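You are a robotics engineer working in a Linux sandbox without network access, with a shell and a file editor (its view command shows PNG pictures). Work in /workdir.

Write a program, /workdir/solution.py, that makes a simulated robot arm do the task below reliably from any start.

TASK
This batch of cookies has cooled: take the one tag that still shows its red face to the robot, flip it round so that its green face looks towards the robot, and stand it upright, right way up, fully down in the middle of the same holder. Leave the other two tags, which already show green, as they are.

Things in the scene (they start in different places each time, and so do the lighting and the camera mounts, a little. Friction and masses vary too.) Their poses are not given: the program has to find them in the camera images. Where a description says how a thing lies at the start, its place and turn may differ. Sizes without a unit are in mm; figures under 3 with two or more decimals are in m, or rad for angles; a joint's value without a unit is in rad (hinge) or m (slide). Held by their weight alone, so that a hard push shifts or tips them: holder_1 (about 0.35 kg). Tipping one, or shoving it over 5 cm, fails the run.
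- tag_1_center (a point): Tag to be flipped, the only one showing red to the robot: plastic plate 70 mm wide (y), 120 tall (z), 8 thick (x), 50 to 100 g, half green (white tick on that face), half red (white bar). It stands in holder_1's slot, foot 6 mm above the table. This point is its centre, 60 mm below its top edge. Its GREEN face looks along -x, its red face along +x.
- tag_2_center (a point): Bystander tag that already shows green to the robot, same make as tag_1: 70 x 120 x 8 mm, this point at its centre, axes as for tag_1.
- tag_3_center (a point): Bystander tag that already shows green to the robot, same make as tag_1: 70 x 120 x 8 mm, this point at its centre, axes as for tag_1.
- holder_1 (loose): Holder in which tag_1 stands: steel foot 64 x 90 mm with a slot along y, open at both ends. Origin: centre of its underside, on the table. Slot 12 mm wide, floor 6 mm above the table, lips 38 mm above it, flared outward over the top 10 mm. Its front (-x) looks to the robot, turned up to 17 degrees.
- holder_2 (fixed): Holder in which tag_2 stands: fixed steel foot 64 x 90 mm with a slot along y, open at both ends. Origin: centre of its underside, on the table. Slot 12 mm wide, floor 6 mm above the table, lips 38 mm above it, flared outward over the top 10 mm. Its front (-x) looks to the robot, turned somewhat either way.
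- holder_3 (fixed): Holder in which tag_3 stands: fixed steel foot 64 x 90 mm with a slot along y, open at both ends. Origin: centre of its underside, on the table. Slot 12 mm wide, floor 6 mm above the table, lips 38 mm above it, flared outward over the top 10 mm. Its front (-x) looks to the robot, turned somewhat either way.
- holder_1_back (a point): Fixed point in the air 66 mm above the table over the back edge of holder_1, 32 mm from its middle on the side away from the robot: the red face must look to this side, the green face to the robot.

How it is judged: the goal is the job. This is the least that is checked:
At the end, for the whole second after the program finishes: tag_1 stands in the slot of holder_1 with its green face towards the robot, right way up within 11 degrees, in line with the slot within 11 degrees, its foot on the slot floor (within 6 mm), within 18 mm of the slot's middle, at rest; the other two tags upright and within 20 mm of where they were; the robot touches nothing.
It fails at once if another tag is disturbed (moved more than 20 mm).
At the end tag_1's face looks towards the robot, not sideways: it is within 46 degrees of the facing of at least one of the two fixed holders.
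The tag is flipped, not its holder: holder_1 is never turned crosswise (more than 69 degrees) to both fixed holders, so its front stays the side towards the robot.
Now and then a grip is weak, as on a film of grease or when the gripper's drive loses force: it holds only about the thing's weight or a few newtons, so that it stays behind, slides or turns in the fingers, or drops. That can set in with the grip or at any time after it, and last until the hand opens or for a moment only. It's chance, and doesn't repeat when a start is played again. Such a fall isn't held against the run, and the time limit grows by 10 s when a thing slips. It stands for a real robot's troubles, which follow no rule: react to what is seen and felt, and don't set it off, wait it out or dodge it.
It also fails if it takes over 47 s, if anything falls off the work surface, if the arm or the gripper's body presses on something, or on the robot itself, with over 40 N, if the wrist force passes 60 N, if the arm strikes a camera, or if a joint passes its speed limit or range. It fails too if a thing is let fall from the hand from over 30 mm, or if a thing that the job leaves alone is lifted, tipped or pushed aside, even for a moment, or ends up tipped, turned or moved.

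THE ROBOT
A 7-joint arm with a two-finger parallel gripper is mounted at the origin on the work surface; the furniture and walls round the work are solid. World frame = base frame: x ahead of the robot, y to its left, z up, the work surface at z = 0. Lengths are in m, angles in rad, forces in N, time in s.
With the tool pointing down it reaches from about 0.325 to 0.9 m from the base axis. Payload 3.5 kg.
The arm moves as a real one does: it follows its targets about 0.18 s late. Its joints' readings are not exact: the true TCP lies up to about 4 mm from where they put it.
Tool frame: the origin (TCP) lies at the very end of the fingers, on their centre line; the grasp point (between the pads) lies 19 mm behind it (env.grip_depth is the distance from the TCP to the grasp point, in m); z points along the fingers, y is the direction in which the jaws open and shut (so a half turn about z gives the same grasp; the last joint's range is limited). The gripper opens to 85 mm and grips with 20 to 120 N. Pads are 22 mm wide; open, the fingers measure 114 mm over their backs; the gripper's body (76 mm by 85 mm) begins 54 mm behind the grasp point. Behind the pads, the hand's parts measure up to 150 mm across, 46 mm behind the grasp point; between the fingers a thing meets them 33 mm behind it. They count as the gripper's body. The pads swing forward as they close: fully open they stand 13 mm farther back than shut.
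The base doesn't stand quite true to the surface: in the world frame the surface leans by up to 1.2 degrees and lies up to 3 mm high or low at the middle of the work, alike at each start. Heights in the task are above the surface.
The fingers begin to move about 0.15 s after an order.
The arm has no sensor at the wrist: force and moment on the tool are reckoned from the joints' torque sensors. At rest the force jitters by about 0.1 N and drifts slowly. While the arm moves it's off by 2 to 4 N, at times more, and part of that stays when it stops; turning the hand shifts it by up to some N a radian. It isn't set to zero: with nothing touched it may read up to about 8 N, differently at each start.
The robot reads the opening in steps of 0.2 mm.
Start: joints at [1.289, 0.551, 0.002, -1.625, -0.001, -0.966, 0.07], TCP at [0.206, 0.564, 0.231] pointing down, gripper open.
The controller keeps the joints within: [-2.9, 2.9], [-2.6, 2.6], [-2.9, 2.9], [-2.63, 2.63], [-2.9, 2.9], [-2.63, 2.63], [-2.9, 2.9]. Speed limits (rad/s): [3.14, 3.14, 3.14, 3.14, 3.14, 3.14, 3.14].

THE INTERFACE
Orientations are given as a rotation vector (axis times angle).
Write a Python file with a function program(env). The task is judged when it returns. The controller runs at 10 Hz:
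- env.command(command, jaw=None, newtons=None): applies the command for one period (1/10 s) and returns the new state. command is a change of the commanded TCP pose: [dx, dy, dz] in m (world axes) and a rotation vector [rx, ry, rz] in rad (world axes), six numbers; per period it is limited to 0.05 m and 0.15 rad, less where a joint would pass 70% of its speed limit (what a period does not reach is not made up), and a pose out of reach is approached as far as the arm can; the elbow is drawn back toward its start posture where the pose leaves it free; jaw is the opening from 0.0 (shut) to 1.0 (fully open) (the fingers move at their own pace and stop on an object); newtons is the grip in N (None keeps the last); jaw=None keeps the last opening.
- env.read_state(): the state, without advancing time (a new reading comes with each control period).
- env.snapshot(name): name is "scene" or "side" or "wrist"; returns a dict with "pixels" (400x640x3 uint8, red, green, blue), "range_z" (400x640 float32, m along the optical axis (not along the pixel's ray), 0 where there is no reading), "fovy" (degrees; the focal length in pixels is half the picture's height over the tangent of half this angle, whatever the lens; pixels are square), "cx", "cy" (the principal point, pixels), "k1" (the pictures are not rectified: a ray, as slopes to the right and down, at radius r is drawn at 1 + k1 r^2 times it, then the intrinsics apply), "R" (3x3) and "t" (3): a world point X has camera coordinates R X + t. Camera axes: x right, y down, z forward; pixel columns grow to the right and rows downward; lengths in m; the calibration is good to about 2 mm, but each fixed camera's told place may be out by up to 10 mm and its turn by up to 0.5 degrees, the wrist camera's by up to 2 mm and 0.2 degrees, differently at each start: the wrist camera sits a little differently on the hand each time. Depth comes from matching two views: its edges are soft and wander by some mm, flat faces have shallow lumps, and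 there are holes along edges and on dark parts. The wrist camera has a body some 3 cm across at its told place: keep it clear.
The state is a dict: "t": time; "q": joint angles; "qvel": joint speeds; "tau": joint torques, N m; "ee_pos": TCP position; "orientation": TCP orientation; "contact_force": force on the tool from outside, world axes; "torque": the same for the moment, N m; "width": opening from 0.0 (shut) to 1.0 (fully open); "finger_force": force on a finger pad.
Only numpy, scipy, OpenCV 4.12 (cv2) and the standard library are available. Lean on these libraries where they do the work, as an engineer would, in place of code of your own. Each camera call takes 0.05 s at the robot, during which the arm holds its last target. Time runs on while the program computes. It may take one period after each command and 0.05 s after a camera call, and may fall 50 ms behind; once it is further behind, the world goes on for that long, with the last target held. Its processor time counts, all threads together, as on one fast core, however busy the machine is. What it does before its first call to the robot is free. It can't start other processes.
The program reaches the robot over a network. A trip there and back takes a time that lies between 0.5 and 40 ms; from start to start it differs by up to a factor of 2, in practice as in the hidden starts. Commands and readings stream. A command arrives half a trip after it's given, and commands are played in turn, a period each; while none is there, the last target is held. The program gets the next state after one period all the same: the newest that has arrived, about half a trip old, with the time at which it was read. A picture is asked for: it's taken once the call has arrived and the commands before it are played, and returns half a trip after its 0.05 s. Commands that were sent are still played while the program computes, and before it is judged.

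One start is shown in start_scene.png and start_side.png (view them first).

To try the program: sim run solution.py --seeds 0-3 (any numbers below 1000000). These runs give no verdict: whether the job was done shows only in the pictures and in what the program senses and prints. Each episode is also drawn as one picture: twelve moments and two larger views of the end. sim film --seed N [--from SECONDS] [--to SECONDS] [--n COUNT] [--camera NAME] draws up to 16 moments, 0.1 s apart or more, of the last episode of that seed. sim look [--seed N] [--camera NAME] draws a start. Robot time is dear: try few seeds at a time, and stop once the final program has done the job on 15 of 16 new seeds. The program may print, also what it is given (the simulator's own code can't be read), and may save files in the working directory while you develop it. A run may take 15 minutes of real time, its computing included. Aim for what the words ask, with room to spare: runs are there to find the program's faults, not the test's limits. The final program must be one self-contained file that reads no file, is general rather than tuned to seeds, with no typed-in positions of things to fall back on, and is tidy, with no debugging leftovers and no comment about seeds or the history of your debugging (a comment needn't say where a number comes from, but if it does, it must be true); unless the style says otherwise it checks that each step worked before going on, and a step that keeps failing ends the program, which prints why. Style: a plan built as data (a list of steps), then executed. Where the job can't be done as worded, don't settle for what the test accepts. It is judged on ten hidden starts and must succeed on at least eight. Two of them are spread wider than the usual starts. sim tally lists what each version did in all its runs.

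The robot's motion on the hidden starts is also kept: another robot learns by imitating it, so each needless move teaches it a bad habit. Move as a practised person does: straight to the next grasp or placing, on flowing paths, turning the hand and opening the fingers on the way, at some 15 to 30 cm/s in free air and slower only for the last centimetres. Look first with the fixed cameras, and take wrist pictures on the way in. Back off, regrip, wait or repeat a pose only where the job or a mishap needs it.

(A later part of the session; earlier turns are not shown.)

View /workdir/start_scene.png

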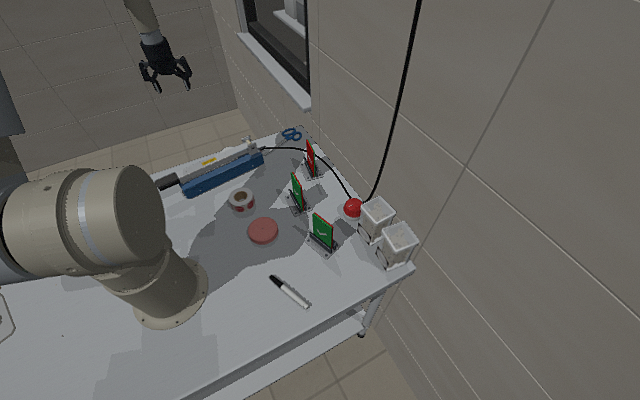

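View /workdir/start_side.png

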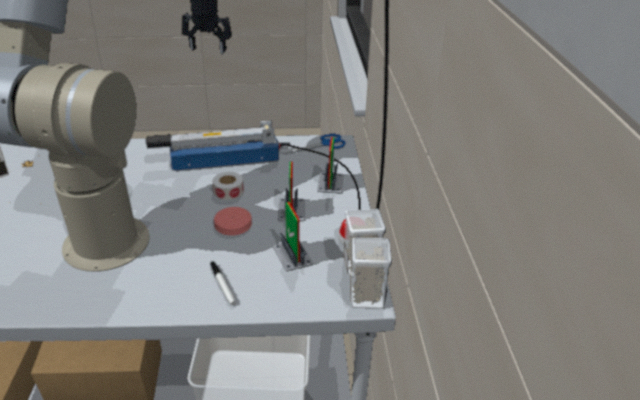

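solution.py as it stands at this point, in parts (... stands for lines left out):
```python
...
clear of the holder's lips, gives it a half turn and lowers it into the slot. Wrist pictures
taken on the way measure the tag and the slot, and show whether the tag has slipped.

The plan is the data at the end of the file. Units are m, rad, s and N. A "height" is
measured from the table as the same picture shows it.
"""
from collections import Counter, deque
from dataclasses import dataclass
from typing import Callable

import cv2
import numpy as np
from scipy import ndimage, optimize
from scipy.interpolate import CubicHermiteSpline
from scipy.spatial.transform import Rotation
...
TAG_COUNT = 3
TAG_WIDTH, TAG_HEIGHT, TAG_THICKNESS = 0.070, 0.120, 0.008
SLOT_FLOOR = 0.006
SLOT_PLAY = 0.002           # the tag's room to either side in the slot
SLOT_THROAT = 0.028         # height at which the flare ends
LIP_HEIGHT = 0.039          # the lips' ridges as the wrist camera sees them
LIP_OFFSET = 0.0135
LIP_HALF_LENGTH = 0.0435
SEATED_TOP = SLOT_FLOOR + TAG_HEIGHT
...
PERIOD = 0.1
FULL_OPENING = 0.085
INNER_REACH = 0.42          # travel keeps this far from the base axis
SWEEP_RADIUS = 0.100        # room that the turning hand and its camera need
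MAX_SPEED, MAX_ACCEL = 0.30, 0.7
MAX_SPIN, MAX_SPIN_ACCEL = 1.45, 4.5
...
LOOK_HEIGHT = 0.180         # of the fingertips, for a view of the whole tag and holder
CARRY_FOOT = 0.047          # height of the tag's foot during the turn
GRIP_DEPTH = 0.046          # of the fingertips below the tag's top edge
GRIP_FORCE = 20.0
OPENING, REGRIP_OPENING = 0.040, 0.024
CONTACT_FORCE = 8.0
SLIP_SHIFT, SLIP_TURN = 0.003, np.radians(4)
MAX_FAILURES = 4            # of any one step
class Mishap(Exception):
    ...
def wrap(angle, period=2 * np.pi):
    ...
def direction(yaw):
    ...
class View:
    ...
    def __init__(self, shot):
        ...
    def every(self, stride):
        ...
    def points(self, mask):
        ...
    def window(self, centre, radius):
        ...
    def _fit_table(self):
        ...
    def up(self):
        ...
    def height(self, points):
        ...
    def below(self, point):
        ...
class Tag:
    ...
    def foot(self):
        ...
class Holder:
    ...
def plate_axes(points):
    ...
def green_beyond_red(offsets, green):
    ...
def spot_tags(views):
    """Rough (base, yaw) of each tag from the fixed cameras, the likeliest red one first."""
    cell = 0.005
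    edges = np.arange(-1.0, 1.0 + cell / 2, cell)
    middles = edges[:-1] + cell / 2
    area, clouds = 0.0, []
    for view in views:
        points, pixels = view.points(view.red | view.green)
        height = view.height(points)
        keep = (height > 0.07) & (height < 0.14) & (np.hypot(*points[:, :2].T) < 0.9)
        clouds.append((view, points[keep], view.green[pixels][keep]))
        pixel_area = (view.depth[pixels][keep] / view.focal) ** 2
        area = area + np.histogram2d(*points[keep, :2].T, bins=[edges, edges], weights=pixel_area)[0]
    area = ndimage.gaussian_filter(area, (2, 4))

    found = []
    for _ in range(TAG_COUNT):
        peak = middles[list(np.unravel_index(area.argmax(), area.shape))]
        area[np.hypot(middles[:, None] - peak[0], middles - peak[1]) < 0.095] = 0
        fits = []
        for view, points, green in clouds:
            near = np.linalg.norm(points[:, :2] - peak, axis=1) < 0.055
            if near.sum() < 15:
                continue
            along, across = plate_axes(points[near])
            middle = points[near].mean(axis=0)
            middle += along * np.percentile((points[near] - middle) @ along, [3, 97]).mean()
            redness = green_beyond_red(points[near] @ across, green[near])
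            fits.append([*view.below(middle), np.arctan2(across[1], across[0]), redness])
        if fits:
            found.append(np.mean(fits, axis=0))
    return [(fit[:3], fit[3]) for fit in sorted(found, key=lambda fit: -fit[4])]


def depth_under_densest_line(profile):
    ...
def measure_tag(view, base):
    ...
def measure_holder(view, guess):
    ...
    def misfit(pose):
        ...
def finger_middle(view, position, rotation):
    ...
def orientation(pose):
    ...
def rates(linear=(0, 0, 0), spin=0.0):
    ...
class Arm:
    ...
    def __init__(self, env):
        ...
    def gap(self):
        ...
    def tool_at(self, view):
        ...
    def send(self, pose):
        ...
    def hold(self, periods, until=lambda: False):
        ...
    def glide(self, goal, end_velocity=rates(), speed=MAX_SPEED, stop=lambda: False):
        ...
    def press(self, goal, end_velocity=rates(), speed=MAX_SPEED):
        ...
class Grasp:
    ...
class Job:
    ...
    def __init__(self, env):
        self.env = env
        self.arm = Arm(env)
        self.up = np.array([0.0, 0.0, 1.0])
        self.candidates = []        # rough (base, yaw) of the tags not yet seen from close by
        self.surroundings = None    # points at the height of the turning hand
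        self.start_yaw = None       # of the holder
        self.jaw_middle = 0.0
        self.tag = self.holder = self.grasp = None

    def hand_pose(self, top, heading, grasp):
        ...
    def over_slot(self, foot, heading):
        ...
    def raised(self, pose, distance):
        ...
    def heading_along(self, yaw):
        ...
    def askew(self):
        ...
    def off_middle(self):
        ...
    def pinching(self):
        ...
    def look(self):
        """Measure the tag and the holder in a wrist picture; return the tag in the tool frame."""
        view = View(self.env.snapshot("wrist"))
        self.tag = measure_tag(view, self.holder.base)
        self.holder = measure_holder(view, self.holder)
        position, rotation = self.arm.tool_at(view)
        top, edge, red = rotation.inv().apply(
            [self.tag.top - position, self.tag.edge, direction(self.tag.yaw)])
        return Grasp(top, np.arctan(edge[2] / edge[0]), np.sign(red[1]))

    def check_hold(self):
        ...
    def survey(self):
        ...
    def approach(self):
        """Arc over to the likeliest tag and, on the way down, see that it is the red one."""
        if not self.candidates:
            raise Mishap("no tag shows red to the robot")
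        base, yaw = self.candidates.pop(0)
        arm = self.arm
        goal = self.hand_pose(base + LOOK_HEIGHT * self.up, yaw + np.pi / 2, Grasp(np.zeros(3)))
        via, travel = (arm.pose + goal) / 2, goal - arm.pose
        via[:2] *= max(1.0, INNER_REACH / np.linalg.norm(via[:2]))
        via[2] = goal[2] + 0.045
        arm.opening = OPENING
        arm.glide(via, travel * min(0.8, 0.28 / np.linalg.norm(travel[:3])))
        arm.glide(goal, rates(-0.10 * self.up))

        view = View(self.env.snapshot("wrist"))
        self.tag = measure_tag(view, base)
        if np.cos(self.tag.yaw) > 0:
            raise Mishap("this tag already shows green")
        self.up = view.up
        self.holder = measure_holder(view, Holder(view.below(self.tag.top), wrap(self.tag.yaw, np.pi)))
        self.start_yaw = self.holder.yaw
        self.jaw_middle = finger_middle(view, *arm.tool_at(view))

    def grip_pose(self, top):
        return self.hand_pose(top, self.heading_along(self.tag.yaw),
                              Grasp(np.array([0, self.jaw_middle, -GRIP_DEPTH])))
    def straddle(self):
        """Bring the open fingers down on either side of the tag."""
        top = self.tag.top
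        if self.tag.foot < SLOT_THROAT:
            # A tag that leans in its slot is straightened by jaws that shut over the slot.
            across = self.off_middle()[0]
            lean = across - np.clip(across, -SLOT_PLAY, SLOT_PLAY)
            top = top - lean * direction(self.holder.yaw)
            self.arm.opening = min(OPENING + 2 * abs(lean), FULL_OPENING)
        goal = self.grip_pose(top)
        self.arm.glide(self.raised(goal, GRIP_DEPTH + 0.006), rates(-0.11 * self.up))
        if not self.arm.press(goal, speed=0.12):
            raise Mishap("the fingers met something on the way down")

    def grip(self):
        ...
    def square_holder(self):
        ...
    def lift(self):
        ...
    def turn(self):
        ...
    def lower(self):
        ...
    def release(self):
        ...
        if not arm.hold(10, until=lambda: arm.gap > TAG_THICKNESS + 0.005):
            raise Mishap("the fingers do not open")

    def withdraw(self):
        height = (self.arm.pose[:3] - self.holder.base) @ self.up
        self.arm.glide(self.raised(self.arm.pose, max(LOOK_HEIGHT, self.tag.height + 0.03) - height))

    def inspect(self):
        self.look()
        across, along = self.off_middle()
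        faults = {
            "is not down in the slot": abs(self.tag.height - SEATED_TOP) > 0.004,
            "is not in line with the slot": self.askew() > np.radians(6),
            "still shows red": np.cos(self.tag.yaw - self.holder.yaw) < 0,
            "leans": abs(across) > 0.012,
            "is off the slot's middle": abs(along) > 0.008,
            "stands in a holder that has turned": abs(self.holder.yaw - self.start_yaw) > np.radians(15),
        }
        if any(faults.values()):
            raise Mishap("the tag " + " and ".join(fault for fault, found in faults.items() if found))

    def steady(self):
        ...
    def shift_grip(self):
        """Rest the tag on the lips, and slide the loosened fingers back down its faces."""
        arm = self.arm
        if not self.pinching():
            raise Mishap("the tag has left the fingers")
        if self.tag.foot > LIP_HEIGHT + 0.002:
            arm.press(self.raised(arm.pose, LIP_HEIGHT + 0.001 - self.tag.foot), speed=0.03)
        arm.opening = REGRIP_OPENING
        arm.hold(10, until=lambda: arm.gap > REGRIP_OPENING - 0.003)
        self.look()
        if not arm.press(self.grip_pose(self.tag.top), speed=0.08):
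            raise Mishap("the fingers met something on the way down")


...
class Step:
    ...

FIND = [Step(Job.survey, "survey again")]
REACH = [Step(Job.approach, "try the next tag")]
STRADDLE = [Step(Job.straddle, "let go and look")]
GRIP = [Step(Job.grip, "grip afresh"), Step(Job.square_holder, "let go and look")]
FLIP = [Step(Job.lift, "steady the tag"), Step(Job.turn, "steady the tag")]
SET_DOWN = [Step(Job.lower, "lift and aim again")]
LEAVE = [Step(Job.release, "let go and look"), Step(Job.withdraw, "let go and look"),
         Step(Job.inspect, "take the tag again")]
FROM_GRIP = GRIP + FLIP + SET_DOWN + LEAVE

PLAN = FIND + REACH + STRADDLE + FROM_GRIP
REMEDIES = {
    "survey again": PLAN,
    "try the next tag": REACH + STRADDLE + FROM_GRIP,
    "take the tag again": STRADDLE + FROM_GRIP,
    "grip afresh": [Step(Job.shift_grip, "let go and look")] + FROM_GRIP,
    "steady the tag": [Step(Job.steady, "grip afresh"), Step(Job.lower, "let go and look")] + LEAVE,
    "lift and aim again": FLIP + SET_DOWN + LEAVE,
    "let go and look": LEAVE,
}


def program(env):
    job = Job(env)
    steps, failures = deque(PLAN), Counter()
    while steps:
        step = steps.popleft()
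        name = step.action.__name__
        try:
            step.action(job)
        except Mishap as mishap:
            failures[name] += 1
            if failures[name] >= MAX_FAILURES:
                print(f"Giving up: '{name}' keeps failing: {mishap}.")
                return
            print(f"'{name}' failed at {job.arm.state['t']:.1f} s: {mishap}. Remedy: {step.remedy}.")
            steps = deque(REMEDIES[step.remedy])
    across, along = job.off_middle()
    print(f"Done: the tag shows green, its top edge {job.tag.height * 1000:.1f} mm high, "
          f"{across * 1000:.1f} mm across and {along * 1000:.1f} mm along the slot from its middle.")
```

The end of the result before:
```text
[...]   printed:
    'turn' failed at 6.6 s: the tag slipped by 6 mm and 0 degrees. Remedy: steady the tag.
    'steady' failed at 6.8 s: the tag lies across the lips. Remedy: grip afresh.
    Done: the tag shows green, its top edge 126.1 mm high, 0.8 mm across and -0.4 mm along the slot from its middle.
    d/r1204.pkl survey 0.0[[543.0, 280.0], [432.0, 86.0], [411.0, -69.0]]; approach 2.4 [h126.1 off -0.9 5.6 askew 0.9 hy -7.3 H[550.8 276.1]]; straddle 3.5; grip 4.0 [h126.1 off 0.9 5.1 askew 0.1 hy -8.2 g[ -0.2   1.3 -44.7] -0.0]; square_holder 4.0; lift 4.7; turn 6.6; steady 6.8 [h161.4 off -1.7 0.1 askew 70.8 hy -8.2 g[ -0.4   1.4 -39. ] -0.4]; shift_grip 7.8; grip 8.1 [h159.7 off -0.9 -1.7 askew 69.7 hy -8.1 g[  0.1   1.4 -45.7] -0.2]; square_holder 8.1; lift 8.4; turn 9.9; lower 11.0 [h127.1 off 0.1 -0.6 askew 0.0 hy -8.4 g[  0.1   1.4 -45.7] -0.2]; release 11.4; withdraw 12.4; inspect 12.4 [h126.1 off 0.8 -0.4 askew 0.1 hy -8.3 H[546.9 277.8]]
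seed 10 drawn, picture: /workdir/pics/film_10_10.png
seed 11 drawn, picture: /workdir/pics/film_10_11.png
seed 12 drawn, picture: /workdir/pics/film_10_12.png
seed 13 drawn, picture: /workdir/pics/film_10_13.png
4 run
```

```bash
cd /workdir; cat > tr.py <<'E'
import pickle,sys,numpy as np
from scipy.spatial.transform import Rotation as R
P,S=pickle.load(open(sys.argv[1],'rb'))
np.set_printoptions(precision=1,suppress=True,linewidth=200)
p=P[0][3]['ee_pos'].copy();pr=P[0][3]
for n,s,c in S:
    p+=c[:3]; r=R.from_rotvec(s['orientation']); x=r.apply([1,0,0]); dt=s['t']-pr['t']
    print('%-9s %.2f'%(n[:9],s['t']),s['ee_pos']*1e3,(s['ee_pos']-p)*1e3,'v%.0f'%(np.linalg.norm(s['ee_pos']-pr['ee_pos'])/max(dt,.01)*100),'hd%.0f'%np.degrees(np.arctan2(x[1],x[0])),s['contact_force'],'w%.1f f%.0f'%(s['width']*85,s['finger_force']));pr=s
print(np.array([s['q'] for n,s,c in S]).min(0),np.array([s['q'] for n,s,c in S]).max(0))
E
python3 tr.py d/r1204.pkl
```

View /workdir/pics/film_10_13.png

```text
approach  0.33 [204.3 564.3 231.1] [-2.2  1.9 -0.2] v0 hd70 [-2.3  7.9  1.9] w85.0 f0
approach  0.42 [204.6 564.2 231.3] [-8.2  7.1 -0.5] v0 hd70 [-2.3  8.4  2.4] w82.6 f0
approach  0.53 [207.6 561.9 231.7] [-15.   13.1  -0.8] v4 hd70 [-2.3  9.6  2.3] w69.4 f0
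approach  0.62 [215.  555.8 232.2] [-20.6  17.9  -1.1] v10 hd70 [-1.7  9.1  2.3] w55.1 f0
approach  0.72 [225.5 547.2 233. ] [-25.7  22.4  -1. ] v14 hd71 [-2.1  8.9  2.4] w40.7 f0
approach  0.82 [238.6 536.4 233.8] [-30.4  26.5  -0.6] v17 hd71 [-2.2  9.6  3.1] w40.0 f0
approach  0.93 [254.2 523.5 234.6] [-34.3  30.1   0. ] v20 hd72 [-3.   8.1  2.2] w40.0 f0
approach  1.02 [271.9 508.7 235.2] [-37.3  32.7   0.9] v23 hd72 [-1.7  8.9  1.3] w40.0 f0
approach  1.12 [291.3 492.5 235.5] [-39.3  34.6   2.1] v25 hd73 [-1.5 10.1  0.5] w40.0 f0
approach  1.23 [311.9 475.3 235.2] [-40.5  35.7   3.4] v27 hd74 [-1.7  8.1  1.3] w40.0 f0
approach  1.32 [333.2 457.4 234.3] [-40.7  35.9   5. ] v28 hd74 [-0.5  8.1  2.5] w40.0 f0
approach  1.43 [354.8 439.2 232.8] [-40.7  35.9   6.1] v28 hd75 [-1.5  8.8  1.9] w40.0 f0
approach  1.52 [376.4 421.1 231.2] [-40.8  36.1   6.7] v28 hd76 [-1.1  9.2  1.9] w40.0 f0
approach  1.62 [397.9 401.9 228.4] [-40.8  35.    6.1] v29 hd76 [-0.5 10.3  2.7] w40.0 f0
approach  1.73 [419.5 382.9 226. ] [-40.   33.4   5.7] v29 hd77 [-0.2  7.2  2.3] w40.0 f0
approach  1.82 [440.6 365.3 223.8] [-38.3  32.3   5.9] v28 hd78 [-0.1  8.8  1. ] w40.0 f0
approach  1.93 [461.2 348.3 221.6] [-35.5  30.3   6.6] v27 hd78 [-1.1  7.2  3. ] w40.0 f0
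approach  2.02 [480.5 331.8 219. ] [-31.8  27.    7.7] v25 hd79 [-1.8  8.5  3. ] w40.0 f0
approach  2.12 [498.  316.8 215.9] [-27.3  22.9   9.3] v23 hd80 [-1.2  8.2  2.2] w40.0 f0
approach  2.23 [513.4 303.6 212.1] [-21.7  17.9  11.3] v21 hd80 [-1.3  7.9  2.2] w40.0 f0
approach  2.33 [525.7 292.3 207.2] [-15.7  11.8  13.8] v17 hd80 [-0.8  6.1  2.6] w40.0 f0
approach  2.42 [535.4 284.5 201. ] [-8.1  5.8 16.7] v14 hd81 [-1.1  7.   3.6] w40.0 f0
straddle  2.61 [543.2 279.1 187.2] [-1.3  0.2 14.5] v9 hd81 [-0.3  8.3  3.5] w40.0 f0
straddle  2.71 [545.2 279.5 182.6] [-1.4  0.3 23.6] v5 hd81 [-0.6  8.9  5.1] w40.0 f0
straddle  2.81 [546.5 279.7 172.5] [-2.3  0.1 27.4] v10 hd82 [-0.7  7.1  4.4] w40.0 f0
straddle  2.91 [548.1 279.4 158.7] [-1.7 -0.5 26. ] v14 hd82 [0.  7.7 2. ] w40.0 f0
straddle  3.01 [549.6 279.1 144.7] [-0.  -1.  23.5] v14 hd82 [-0.9  8.2  3.1] w40.0 f0
straddle  3.11 [550.5 279.2 132.2] [ 0.9 -1.  22.9] v12 hd82 [-0.   8.6  3.2] w40.0 f0
straddle  3.21 [550.9 279.8 120.8] [ 1.6 -0.9 22.4] v11 hd82 [-1.6  7.6  2.2] w40.0 f0
straddle  3.31 [551.  279.9 109.5] [ 2.  -0.9 20.2] v11 hd82 [-0.2  7.3  2.8] w40.0 f0
straddle  3.41 [550.5 280.3  98.7] [ 1.9 -0.6 15.7] v11 hd82 [0.9 7.7 2.5] w40.0 f0
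straddle  3.51 [550.  280.5  89.9] [ 1.4 -0.5  9.3] v9 hd82 [-1.1  7.3  3.6] w40.0 f0
grip      3.61 [549.7 280.4  84.2] [ 1.1 -0.7  3.6] v6 hd82 [0.2 6.8 3.1] w40.0 f0
grip      3.71 [549.7 280.5  81.9] [ 1.2 -0.6  1.3] v2 hd82 [0.3 7.1 3.1] w37.6 f0
grip      3.81 [550.1 280.7  81.7] [ 1.6 -0.5  1. ] v0 hd82 [0.3 7.1 3.2] w23.0 f0
grip      3.91 [550.1 280.8  81.6] [ 1.8 -0.3  1. ] v0 hd82 [-0.8  7.   3.5] w8.1 f2
grip      4.01 [550.3 281.   81.7] [ 2.1 -0.1  1. ] v0 hd82 [-0.   7.4  7.1] w7.6 f27
lift      4.19 [550.3 281.   81.7] [ 2.2 -0.  -1.3] v0 hd82 [0.4 7.9 8.1] w7.6 f27
lift      4.29 [550.2 280.9  81.7] [ 2.3  0.1 -7.1] v0 hd82 [1.1 7.9 6.5] w7.6 f27
lift      4.39 [547.7 279.7  82.6] [ -0.1  -0.9 -14.1] v3 hd82 [0.2 7.4 1.2] w7.6 f26
lift      4.49 [547.5 279.4  88.4] [ -1.2  -1.6 -16.6] v6 hd82 [-0.4  7.6  1.4] w7.6 f26
lift      4.59 [548.6 279.7  97. ] [ -0.7  -1.4 -15.4] v9 hd82 [-1.1  8.5  0.9] w7.6 f26
lift      4.69 [549.9 280.6 105.5] [  0.7  -0.5 -11.6] v9 hd82 [-1.8  8.3  0.8] w7.6 f26
turn      4.88 [550.6 280.9 116. ] [ 1.7  0.4 -3.7] v6 hd82 [-0.8  8.5  1. ] w7.6 f26
turn      4.97 [550.1 280.5 117.4] [ 1.6  0.8 -3.8] v2 hd81 [-0.5  8.6  0.5] w7.6 f26
turn      5.08 [549.9 279.3 119.2] [ 1.6  0.5 -2.9] v2 hd80 [-0.5  8.1  1.1] w7.6 f26
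turn      5.17 [549.9 278.5 121.2] [ 1.8  0.5 -1.5] v2 hd77 [-0.4  8.1  1. ] w7.6 f26
turn      5.28 [549.9 277.9 122.9] [2.2 0.7 0.2] v2 hd73 [-1.8  9.1  1.9] w7.6 f26
turn      5.38 [549.5 277.2 123.3] [2.1 0.7 0.7] v1 hd67 [-1.   9.2  1.5] w7.6 f26
turn      5.47 [549.1 276.5 123.3] [1.8 0.3 0.7] v1 hd61 [-0.4  9.3  0.5] w7.6 f26
turn      5.66 [548.6 276.  122.9] [ 1.2 -0.2  0.3] v0 hd50 [-0.4 10.   1. ] w7.6 f26
turn      5.76 [548.5 275.7 123. ] [ 1.  -0.4  0.4] v0 hd45 [ 1.1 10.6  1.3] w7.6 f26
turn      5.86 [548.6 275.7 123.2] [ 1.1 -0.3  0.6] v0 hd39 [ 0.3 11.6  1.8] w7.6 f27
turn      5.96 [548.6 275.6 123. ] [ 1.1 -0.3  0.4] v0 hd32 [-1.2 12.   1.4] w7.6 f27
turn      6.06 [548.5 275.6 122.9] [ 1.  -0.3  0.3] v0 hd24 [ 1.  10.8  1.3] w7.6 f27
turn      6.16 [548.5 275.7 122.8] [ 1.  -0.2  0.3] v0 hd17 [ 0.5 11.8  2.1] w7.6 f27
turn      6.26 [548.5 275.7 122.8] [ 0.9 -0.1  0.2] v0 hd9 [ 0.4 12.2  2.6] w7.6 f27
turn      6.36 [548.5 275.7 122.7] [ 0.9 -0.   0.2] v0 hd2 [ 1.9 11.6  1.7] w7.6 f27
turn      6.46 [548.6 275.7 122.7] [0.9 0.  0.1] v0 hd-6 [ 2.2 11.9  2.1] w7.6 f27
turn      6.56 [548.6 275.7 122.6] [0.9 0.1 0.1] v0 hd-13 [ 4.1 11.1  1.3] w7.6 f27
steady    6.74 [548.6 275.8 122.3] [ 0.9  0.2 -0.2] v0 hd-25 [ 1.8 11.6  0.4] w7.6 f27
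steady    6.84 [548.5 275.8 122.1] [ 0.8  0.3 -0.4] v0 hd-27 [ 2.2 10.4  1. ] w7.6 f27
shift_gri 7.03 [548.6 275.5 122.7] [0.8 0.1 0.7] v0 hd-28 [ 2.7 10.5  1.4] w7.6 f27
shift_gri 7.12 [549.  275.2 122.8] [ 1.2 -0.2  1.4] v0 hd-28 [ 3.5 10.4  1.4] w7.6 f27
shift_gri 7.22 [549.  274.9 122.1] [ 1.3 -0.5  0.7] v1 hd-28 [ 3.4 10.3  1.1] w7.6 f27
shift_gri 7.33 [548.9 274.9 121.7] [ 1.3 -0.8  0.4] v0 hd-28 [ 3.5 10.3  2.2] w10.0 f0
shift_gri 7.42 [549.1 274.9 121.9] [ 1.5 -0.9  0.5] v0 hd-28 [ 3.7 10.3  2.5] w23.4 f0
shift_gri 7.60 [549.  275.  121.9] [ 1.5 -0.7  2.5] v0 hd-28 [ 3.8 10.2  2.6] w24.1 f0
shift_gri 7.70 [549.1 275.2 121.3] [ 1.7 -0.3  5.7] v1 hd-28 [ 3.9 10.4  2.9] w24.1 f0
shift_gri 7.80 [549.  275.2 119. ] [ 1.6 -0.2  5.4] v2 hd-28 [ 4.3 11.   3.3] w24.1 f0
grip      7.90 [548.6 274.9 116. ] [ 1.2 -0.5  2.4] v3 hd-28 [ 3.1 11.1  2.8] w24.1 f0
grip      8.00 [548.4 274.7 114.1] [ 0.9 -0.8  0.5] v2 hd-28 [ 2.7 11.   2.7] w21.6 f0
grip      8.10 [548.6 274.7 113.9] [ 1.  -0.8  0.2] v0 hd-28 [ 3.5 12.   2.6] w7.6 f27
lift      8.28 [548.9 274.9 114. ] [ 1.3 -0.7 -0.3] v0 hd-28 [ 2.8 11.1  2.5] w7.6 f27
lift      8.38 [548.9 275.  114.1] [ 1.3 -0.5 -2.5] v0 hd-28 [ 3.2 11.1  2.2] w7.6 f27
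turn      8.56 [549.2 275.1 116.3] [ 1.6 -0.4 -2.8] v1 hd-28 [ 3.9 11.1  2. ] w7.6 f27
turn      8.66 [549.2 275.  117.6] [ 1.7 -0.5 -3. ] v1 hd-29 [ 3.6 10.4  1.1] w7.6 f27
turn      8.76 [548.7 274.9 119.2] [ 1.4 -0.8 -2.2] v2 hd-30 [3.  9.6 2.1] w7.6 f27
turn      8.86 [548.3 274.6 120.3] [ 0.9 -1.3 -1.4] v1 hd-33 [ 3.2 11.2  1.4] w7.6 f27
turn      8.96 [548.7 274.8 122. ] [ 1.2 -1.4  0.4] v2 hd-37 [ 5.2 10.5  1.7] w7.6 f27
turn      9.06 [548.8 275.  122.3] [ 1.3 -1.4  0.9] v0 hd-43 [ 5.3 11.1  0.8] w7.6 f27
turn      9.16 [548.7 275.4 122. ] [ 1.3 -1.2  0.8] v0 hd-49 [4.9 9.6 0.6] w7.6 f27
turn      9.34 [548.4 275.9 121.4] [ 0.9 -0.7  0.1] v0 hd-60 [ 4.6  8.9 -0.2] w7.6 f27
turn      9.44 [548.4 275.8 121.5] [ 0.6 -0.5  0.1] v0 hd-65 [5.  9.5 0.2] w7.6 f27
turn      9.54 [548.6 275.8 121.7] [ 0.6 -0.3  0.2] v0 hd-71 [5.9 8.3 1. ] w7.6 f27
turn      9.64 [548.8 275.6 121.7] [ 0.5 -0.2  0.3] v0 hd-78 [6.2 9.  1.8] w7.6 f27
turn      9.74 [549.  275.4 121.6] [ 0.5 -0.1  0.7] v0 hd-84 [6.6 8.4 1.5] w7.6 f27
turn      9.84 [549.2 275.2 121.3] [ 0.5 -0.1  1.4] v0 hd-89 [6.6 8.2 2.3] w7.6 f27
turn      9.94 [549.4 275.  120.7] [ 0.7 -0.2  2.5] v1 hd-93 [6.7 8.7 2.3] w7.6 f27
lower     10.12 [549.9 275.1 119.4] [ 1.4 -0.2  4.3] v1 hd-97 [5.8 8.  2. ] w7.6 f27
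lower     10.22 [549.8 275.  117.6] [ 2.1 -0.3  7.6] v2 hd-97 [6.  8.5 2.1] w7.6 f27
lower     10.32 [549.5 274.9 114.2] [ 2.  -0.5 10.1] v3 hd-98 [5.6 9.2 1.1] w7.6 f27
lower     10.43 [549.2 275.1 110.2] [ 1.7 -0.5 12. ] v4 hd-98 [4.6 7.8 2.2] w7.6 f27
lower     10.53 [549.  275.  104.6] [ 1.7 -0.6 12. ] v6 hd-98 [5.5 7.7 1.6] w7.6 f27
lower     10.62 [548.7 274.9  98.5] [ 1.6 -0.8 10.8] v6 hd-98 [6.1 7.  1.4] w7.6 f27
lower     10.72 [548.5 274.9  92.8] [ 1.4 -0.9  9.1] v6 hd-98 [6.2 7.7 1.1] w7.6 f27
lower     10.82 [548.4 275.   88. ] [ 1.2 -1.   6.9] v5 hd-98 [6.4 8.4 1.2] w7.6 f27
lower     10.93 [548.4 275.2  84.3] [ 1.2 -0.9  4.1] v4 hd-98 [6.9 8.5 1.2] w7.6 f27
lower     11.03 [548.3 275.3  81.8] [ 1.2 -0.9  1.6] v3 hd-98 [6.8 9.1 1.6] w7.6 f27
release   11.21 [548.4 275.3  80.3] [ 1.3 -0.9  0.2] v1 hd-98 [6.  9.  2.4] w7.6 f27
release   11.31 [548.5 275.5  80.4] [ 1.3 -0.7  0.2] v0 hd-98 [6.  9.2 2.2] w10.0 f0
release   11.41 [548.5 275.6  80.5] [ 1.4 -0.5  0.3] v0 hd-98 [6.  9.  2.4] w24.6 f0
withdraw  11.51 [548.5 275.6  80.5] [ 1.4 -0.4 -2.5] v0 hd-98 [5.8 9.  2.3] w39.0 f0
withdraw  11.61 [548.2 275.5  81.1] [ 1.1 -0.5 -9.4] v1 hd-98 [5.7 9.  1.5] w40.0 f0
withdraw  11.71 [548.3 275.3  84.5] [  1.1  -0.4 -17.2] v3 hd-98 [5.3 8.1 1.7] w40.0 f0
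withdraw  11.81 [548.1 275.   92.2] [  0.8  -0.6 -23.1] v8 hd-98 [5.7 7.1 1.6] w40.0 f0
withdraw  11.91 [547.9 274.7 103.2] [  0.4  -0.7 -26.8] v11 hd-98 [6.6 7.8 1.2] w40.0 f0
withdraw  12.01 [548.6 275.  117. ] [  0.9  -0.3 -27.8] v14 hd-98 [6.4 7.5 1.5] w40.0 f0
withdraw  12.11 [549.  275.  131.5] [  1.3   0.  -26.8] v15 hd-98 [5.8 7.5 0.6] w40.0 f0
withdraw  12.21 [549.2 274.9 145.7] [  1.7   0.2 -23.8] v14 hd-98 [5.1 8.8 1.7] w40.0 f0
withdraw  12.31 [549.2 274.6 158.7] [  1.8   0.2 -18.4] v13 hd-98 [5.3 8.6 2.7] w40.0 f0
withdraw  12.41 [549.1 274.3 169.2] [  1.8  -0.  -10.7] v11 hd-98 [5.1 8.9 2.7] w40.0 f0
[ 0.5  0.5 -0.4 -1.7  0.  -1.  -0.9] [ 1.3  0.8  0.  -1.5  0.4 -0.7  2.1]
```

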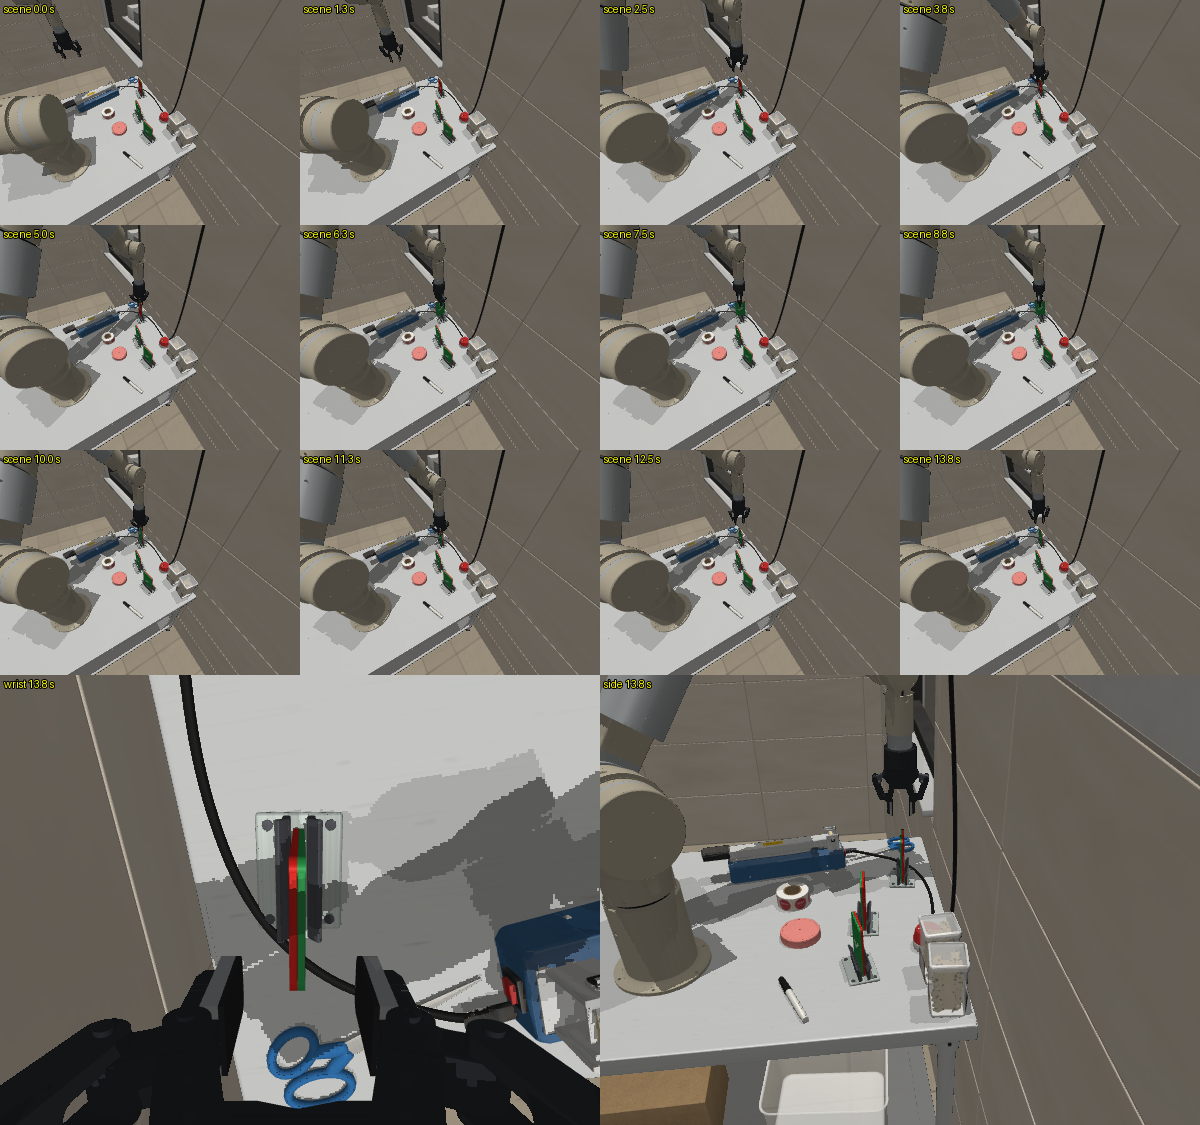

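```bash
cd /workdir; python3 - <<'E'
s=open('solution.py').read()
def rep(a,b):
    global s
    assert s.count(a)==1,a
    s=s.replace(a,b)
rep('''        self.holder = measure_holder(view, self.holder)
        position''','''        with suppress(Mishap):      # with its lips hidden, the holder is where it was last seen
            self.holder = measure_holder(view, self.holder)
        position''')
rep('from dataclasses','from contextlib import suppress\nfrom dataclasses')
rep('''"""Arc over to the likeliest tag and, on the way down, see that it is the red one."""''','''"""Arc over to the likeliest tag, arriving on the way down to it."""''')
rep('''        base, yaw = self.candidates.pop(0)
        arm = self.arm
        goal = self.hand_pose(base + LOOK_HEIGHT * self.up, yaw + np.pi / 2, Grasp(np.zeros(3)))
''','''        self.holder = self.candidates.pop(0)
        arm = self.arm
        goal = self.hand_pose(self.holder.base + LOOK_HEIGHT * self.up, self.holder.yaw + np.pi / 2,
                              Grasp(np.zeros(3)))
''')
rep('''-0.10 * self.up))

        view = View(self.env.snapshot("wrist"))
        self.tag = measure_tag(view, base)
        if np.cos(self.tag.yaw) > 0:
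            raise Mishap("this tag already shows green")
''','''-0.10 * self.up))

    def sight(self):
        """Measure the tag, its holder and the table from close by."""
        view = View(self.env.snapshot("wrist"))
        self.tag = measure_tag(view, self.holder.base)
''')
rep('''finger_middle(view, *arm.tool_at(view))

    def grip_pose(self, top):
        return self.hand_pose(top, self.heading_along(self.tag.yaw),
''','''finger_middle(view, *self.arm.tool_at(view))

    def clear_view(self):
        """Draw back a little and spread the fingers out of the picture."""
        self.arm.opening = FULL_OPENING
        self.arm.glide(self.raised(self.arm.pose, 0.02))
        self.arm.hold(2)

    def shows_green(self):
        return np.cos(self.tag.yaw - self.holder.yaw) > 0

    def expect_red(self):
        if self.shows_green():
            raise Mishap("this tag already shows green")

    def expect_green(self):
        if not self.shows_green():
            raise Mishap("the tag still shows red")

    def lean(self):
        """How far the top of a tag in the slot leans out beyond the slot's play."""
        across = self.off_middle()[0] if self.tag.foot < SLOT_THROAT else 0.0
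        return across - np.clip(across, -SLOT_PLAY, SLOT_PLAY)

    def grip_pose(self):
        """The jaws shut over the slot, which straightens a leaning tag."""
        return self.hand_pose(self.tag.top - self.lean() * direction(self.holder.yaw),
                              self.heading_along(self.tag.yaw),
''')
a=s.index('        top = self.tag.top\n        if self.tag.foot'); b=s.index('        self.arm.glide(self.raised(goal, GRIP_DEPTH')
s=s[:a]+'''        self.arm.opening = min(OPENING + 2 * abs(self.lean()), FULL_OPENING)
        goal = self.grip_pose()
'''+s[b:]
rep('self.grip_pose(self.tag.top)','self.grip_pose()')
rep('''    def inspect(self):
        self.look()
''','''    def inspect(self):
''')
rep('np.cos(self.tag.yaw - self.holder.yaw) < 0,','not self.shows_green(),')
rep('"""Rough (base, yaw) of each tag from the fixed cameras, the likeliest red one first."""','"""Each tag\'s holder, roughly, from the fixed cameras; the likeliest red tag\'s comes first."""')
rep('return [(fit[:3], fit[3]) for','return [Holder(fit[:3], fit[3]) for')
rep('# rough (base, yaw) of the tags not yet seen from close by','# holders of the tags not yet seen from close by')
rep('"""Rest the tag on the lips, and slide the loosened fingers back down its faces."""','"""With the tag resting in the slot or on the lips, slide the loosened fingers down it."""')
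a=s.index('FIND = ['); b=s.index('def program')
s=s[:a]+'''LEAVE = [
    Step(Job.release, "let go and look"),
    Step(Job.withdraw, "let go and look"),
    Step(Job.look, "look again at the result"),
    Step(Job.inspect, "take the tag again"),
]
FLIP = [
    Step(Job.lift, "steady the tag"),
    Step(Job.turn, "steady the tag"),
    Step(Job.lower, "lift and aim again"),
    *LEAVE,
]
GRIP = [
    Step(Job.grip, "grip afresh"),
    Step(Job.square_holder, "let go and look"),
    *FLIP,
]
TAKE = [Step(Job.straddle, "let go and look"), *GRIP]
PLAN = [
    Step(Job.survey, "survey again"),
    Step(Job.approach, "survey again"),
    Step(Job.sight, "look again at the tag"),
    Step(Job.expect_red, "try the next tag"),
    *TAKE,
]
REMEDIES = {
    "survey again": PLAN,
    "try the next tag": PLAN[1:],
    "look again at the tag": [
        Step(Job.clear_view, "try the next tag"),
        Step(Job.sight, "try the next tag"),
        *PLAN[3:],
    ],
    "take the tag again": TAKE,
    "grip afresh": [Step(Job.shift_grip, "let go and look"), *GRIP],
    "lift and aim again": FLIP,
    "steady the tag": [
        Step(Job.steady, "grip afresh"),
        Step(Job.lower, "lift and aim again"),
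        Step(Job.expect_green, "grip afresh"),
        *LEAVE,
    ],
    "let go and look": LEAVE,
    "look again at the result": [Step(Job.clear_view, "let go and look"), *LEAVE[2:]],
}


'''+s[b:]
open('solution.py','w').write(s)
w=open('wrap.txt').read()
w=w.replace("'approach'","'sight'").replace("[(b[:2]*1e3).round().tolist() for b,y in job.candidates]","[(b.base[:2]*1e3).round().tolist() for b in job.candidates]").replace("job.holder is not None","job.tag is not None").replace("try: f(job)","try: return f(job)")
open('wrap.txt','w').write(w)
E
cat > inj.sh <<'E'
# usage: inj.sh name step period duration seed
(cat solution.py; cat <<X
class _H:
    on=None; done=False; k=0
    def __call__(h,E,c,jaw):
        if not h.done and h.on is None and E.step=='$2' and E.n==$3: h.on=True
        if h.on:
            h.k+=1
            if jaw>0.2 or h.k>$4: h.on=False; h.done=True
            else: jaw=0.0086/0.085
        return c,jaw
HOOK=_H()
X
cat wrap.txt) > inj_$1.py
sim run inj_$1.py --seeds $5
E
bash inj.sh a lift 1 99 10; bash inj.sh b turn 2 99 11; bash inj.sh c lower 1 1 12
```

```text
seed 10: ran (14.87 s, 0.07 s of it while the program computed)
  peaks (forces smoothed over 0.04 s; joint_speed as a share of its limit): {'wrist_N': 6.45, 'joint_speed': 0.38}
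  printed:
    'lift' failed at 4.5 s: the tag slipped by 26 mm and 0 degrees. Remedy: steady the tag.
    'expect_green' failed at 5.4 s: the tag still shows red. Remedy: grip afresh.
    Done: the tag shows green, its top edge 126.0 mm high, 0.3 mm across and -1.2 mm along the slot from its middle.
    d/r1317.pkl survey 0.0[[407.0, 249.0], [432.0, -156.0], [467.0, -33.0]]; approach 2.2; sight 2.2 [h125.9 off 0.3 6.0 askew 1.3 hy -11.7 H[406.6 241.5]]; expect_red 2.2; straddle 3.4; grip 3.9 [h125.9 off 1.8 5.1 askew 0.1 hy -12.7 g[ -0.2  -0.8 -44.7] 0.0]; square_holder 3.9; lift 4.5; steady 4.8 [h126.0 off 1.2 5.6 askew 1.2 hy -11.8 g[ 0.2 -0.7 -9.4] -0.0]; lower 5.4 [h126.0 off 0.2 5.3 askew 0.6 hy -12.2 g[ 4.7 -0.8 -8.8] -0.1]; expect_green 5.4; shift_grip 6.6; grip 7.0 [h125.9 off 1.9 5.3 askew 0.9 hy -11.9 g[  0.2  -0.8 -45.2] -0.1]; square_holder 7.0; lift 7.7; turn 10.9; lower 12.0 [h127.1 off 0.3 -0.2 askew 0.5 hy -12.8 g[  0.3  -0.8 -45.2] -0.1]; release 12.4; withdraw 13.4; look 13.4; inspect 13.4 [h126.0 off 0.3 -1.2 askew 0.3 hy -12.7 H[410.6 245. ]]
seed 10 drawn, picture: /workdir/pics/film_11_10.png
1 run
seed 11: ran (17.97 s, 0.07 s of it while the program computed)
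  peaks (forces smoothed over 0.04 s; joint_speed as a share of its limit): {'wrist_N': 10.46, 'joint_speed': 0.38}
  printed:
    'turn' failed at 6.4 s: the tag slipped by 39 mm and 5 degrees. Remedy: steady the tag.
    'expect_green' failed at 7.4 s: the tag still shows red. Remedy: grip afresh.
    Done: the tag shows green, its top edge 126.0 mm high, 1.0 mm across and -0.7 mm along the slot from its middle.
    d/r1340.pkl survey 0.0[[420.0, -68.0], [467.0, 269.0], [451.0, 123.0]]; approach 3.3; sight 3.3 [h126.0 off 0.4 -2.5 askew 0.6 hy -15.9 H[427.2 -65.4]]; expect_red 3.3; straddle 4.4; grip 4.9 [h125.9 off 1.8 -3.4 askew 1.0 hy -16.4 g[  0.9   0.9 -44.6] -0.2]; square_holder 4.9; lift 5.6; turn 6.4; steady 6.7 [h128.4 off 0.5 -3.6 askew 3.1 hy -44.0 g[-3.5  1.1 -5.8] -4.5]; lower 7.4 [h126.0 off -0.5 3.5 askew 2.5 hy -44.8 g[-0.2  0.9 -6.2] -4.1]; expect_green 7.4; shift_grip 8.7; grip 9.1 [h125.9 off 1.0 3.3 askew 1.9 hy -44.7 g[ -0.3   0.9 -45.3] 0.1]; square_holder 10.2; lift 10.9; turn 14.0; lower 15.1 [h127.1 off -0.3 -0.6 askew 0.3 hy -21.0 g[ -0.3   0.9 -45.3] -0.1]; release 15.5; withdraw 16.5; look 16.5; inspect 16.5 [h126.0 off 1.0 -0.7 askew 0.2 hy -21.0 H[426.9 -60.9]]
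seed 11 drawn, picture: /workdir/pics/film_12_11.png
1 run
seed 12: ran (11.85 s, 0.05 s of it while the program computed)
  peaks (forces smoothed over 0.04 s; joint_speed as a share of its limit): {'wrist_N': 51.54, 'joint_speed': 0.39}
  printed:
    Done: the tag shows green, its top edge 126.0 mm high, -1.4 mm across and 0.3 mm along the slot from its middle.
    d/r1363.pkl survey 0.0[[518.0, 159.0], [429.0, 51.0], [432.0, -71.0]]; approach 2.6; sight 2.6 [h125.8 off -0.9 0.9 askew 0.4 hy -10.7 H[523.6 158.7]]; expect_red 2.6; straddle 3.7; grip 4.2 [h125.9 off 0.7 0.3 askew 0.0 hy -11.1 g[  0.2   0.3 -44.6] 0.0]; square_holder 4.2; lift 4.9; turn 8.0; lower 9.1 [h125.9 off 1.1 0.2 askew 0.3 hy -11.8 g[ -0.3   0.3 -35.3] -0.1]; release 9.5; withdraw 10.4; look 10.4; inspect 10.4 [h126.0 off -1.4 0.3 askew 0.4 hy -11.5 H[523.8 158.9]]
seed 12 drawn, picture: /workdir/pics/film_13_12.png
1 run
```

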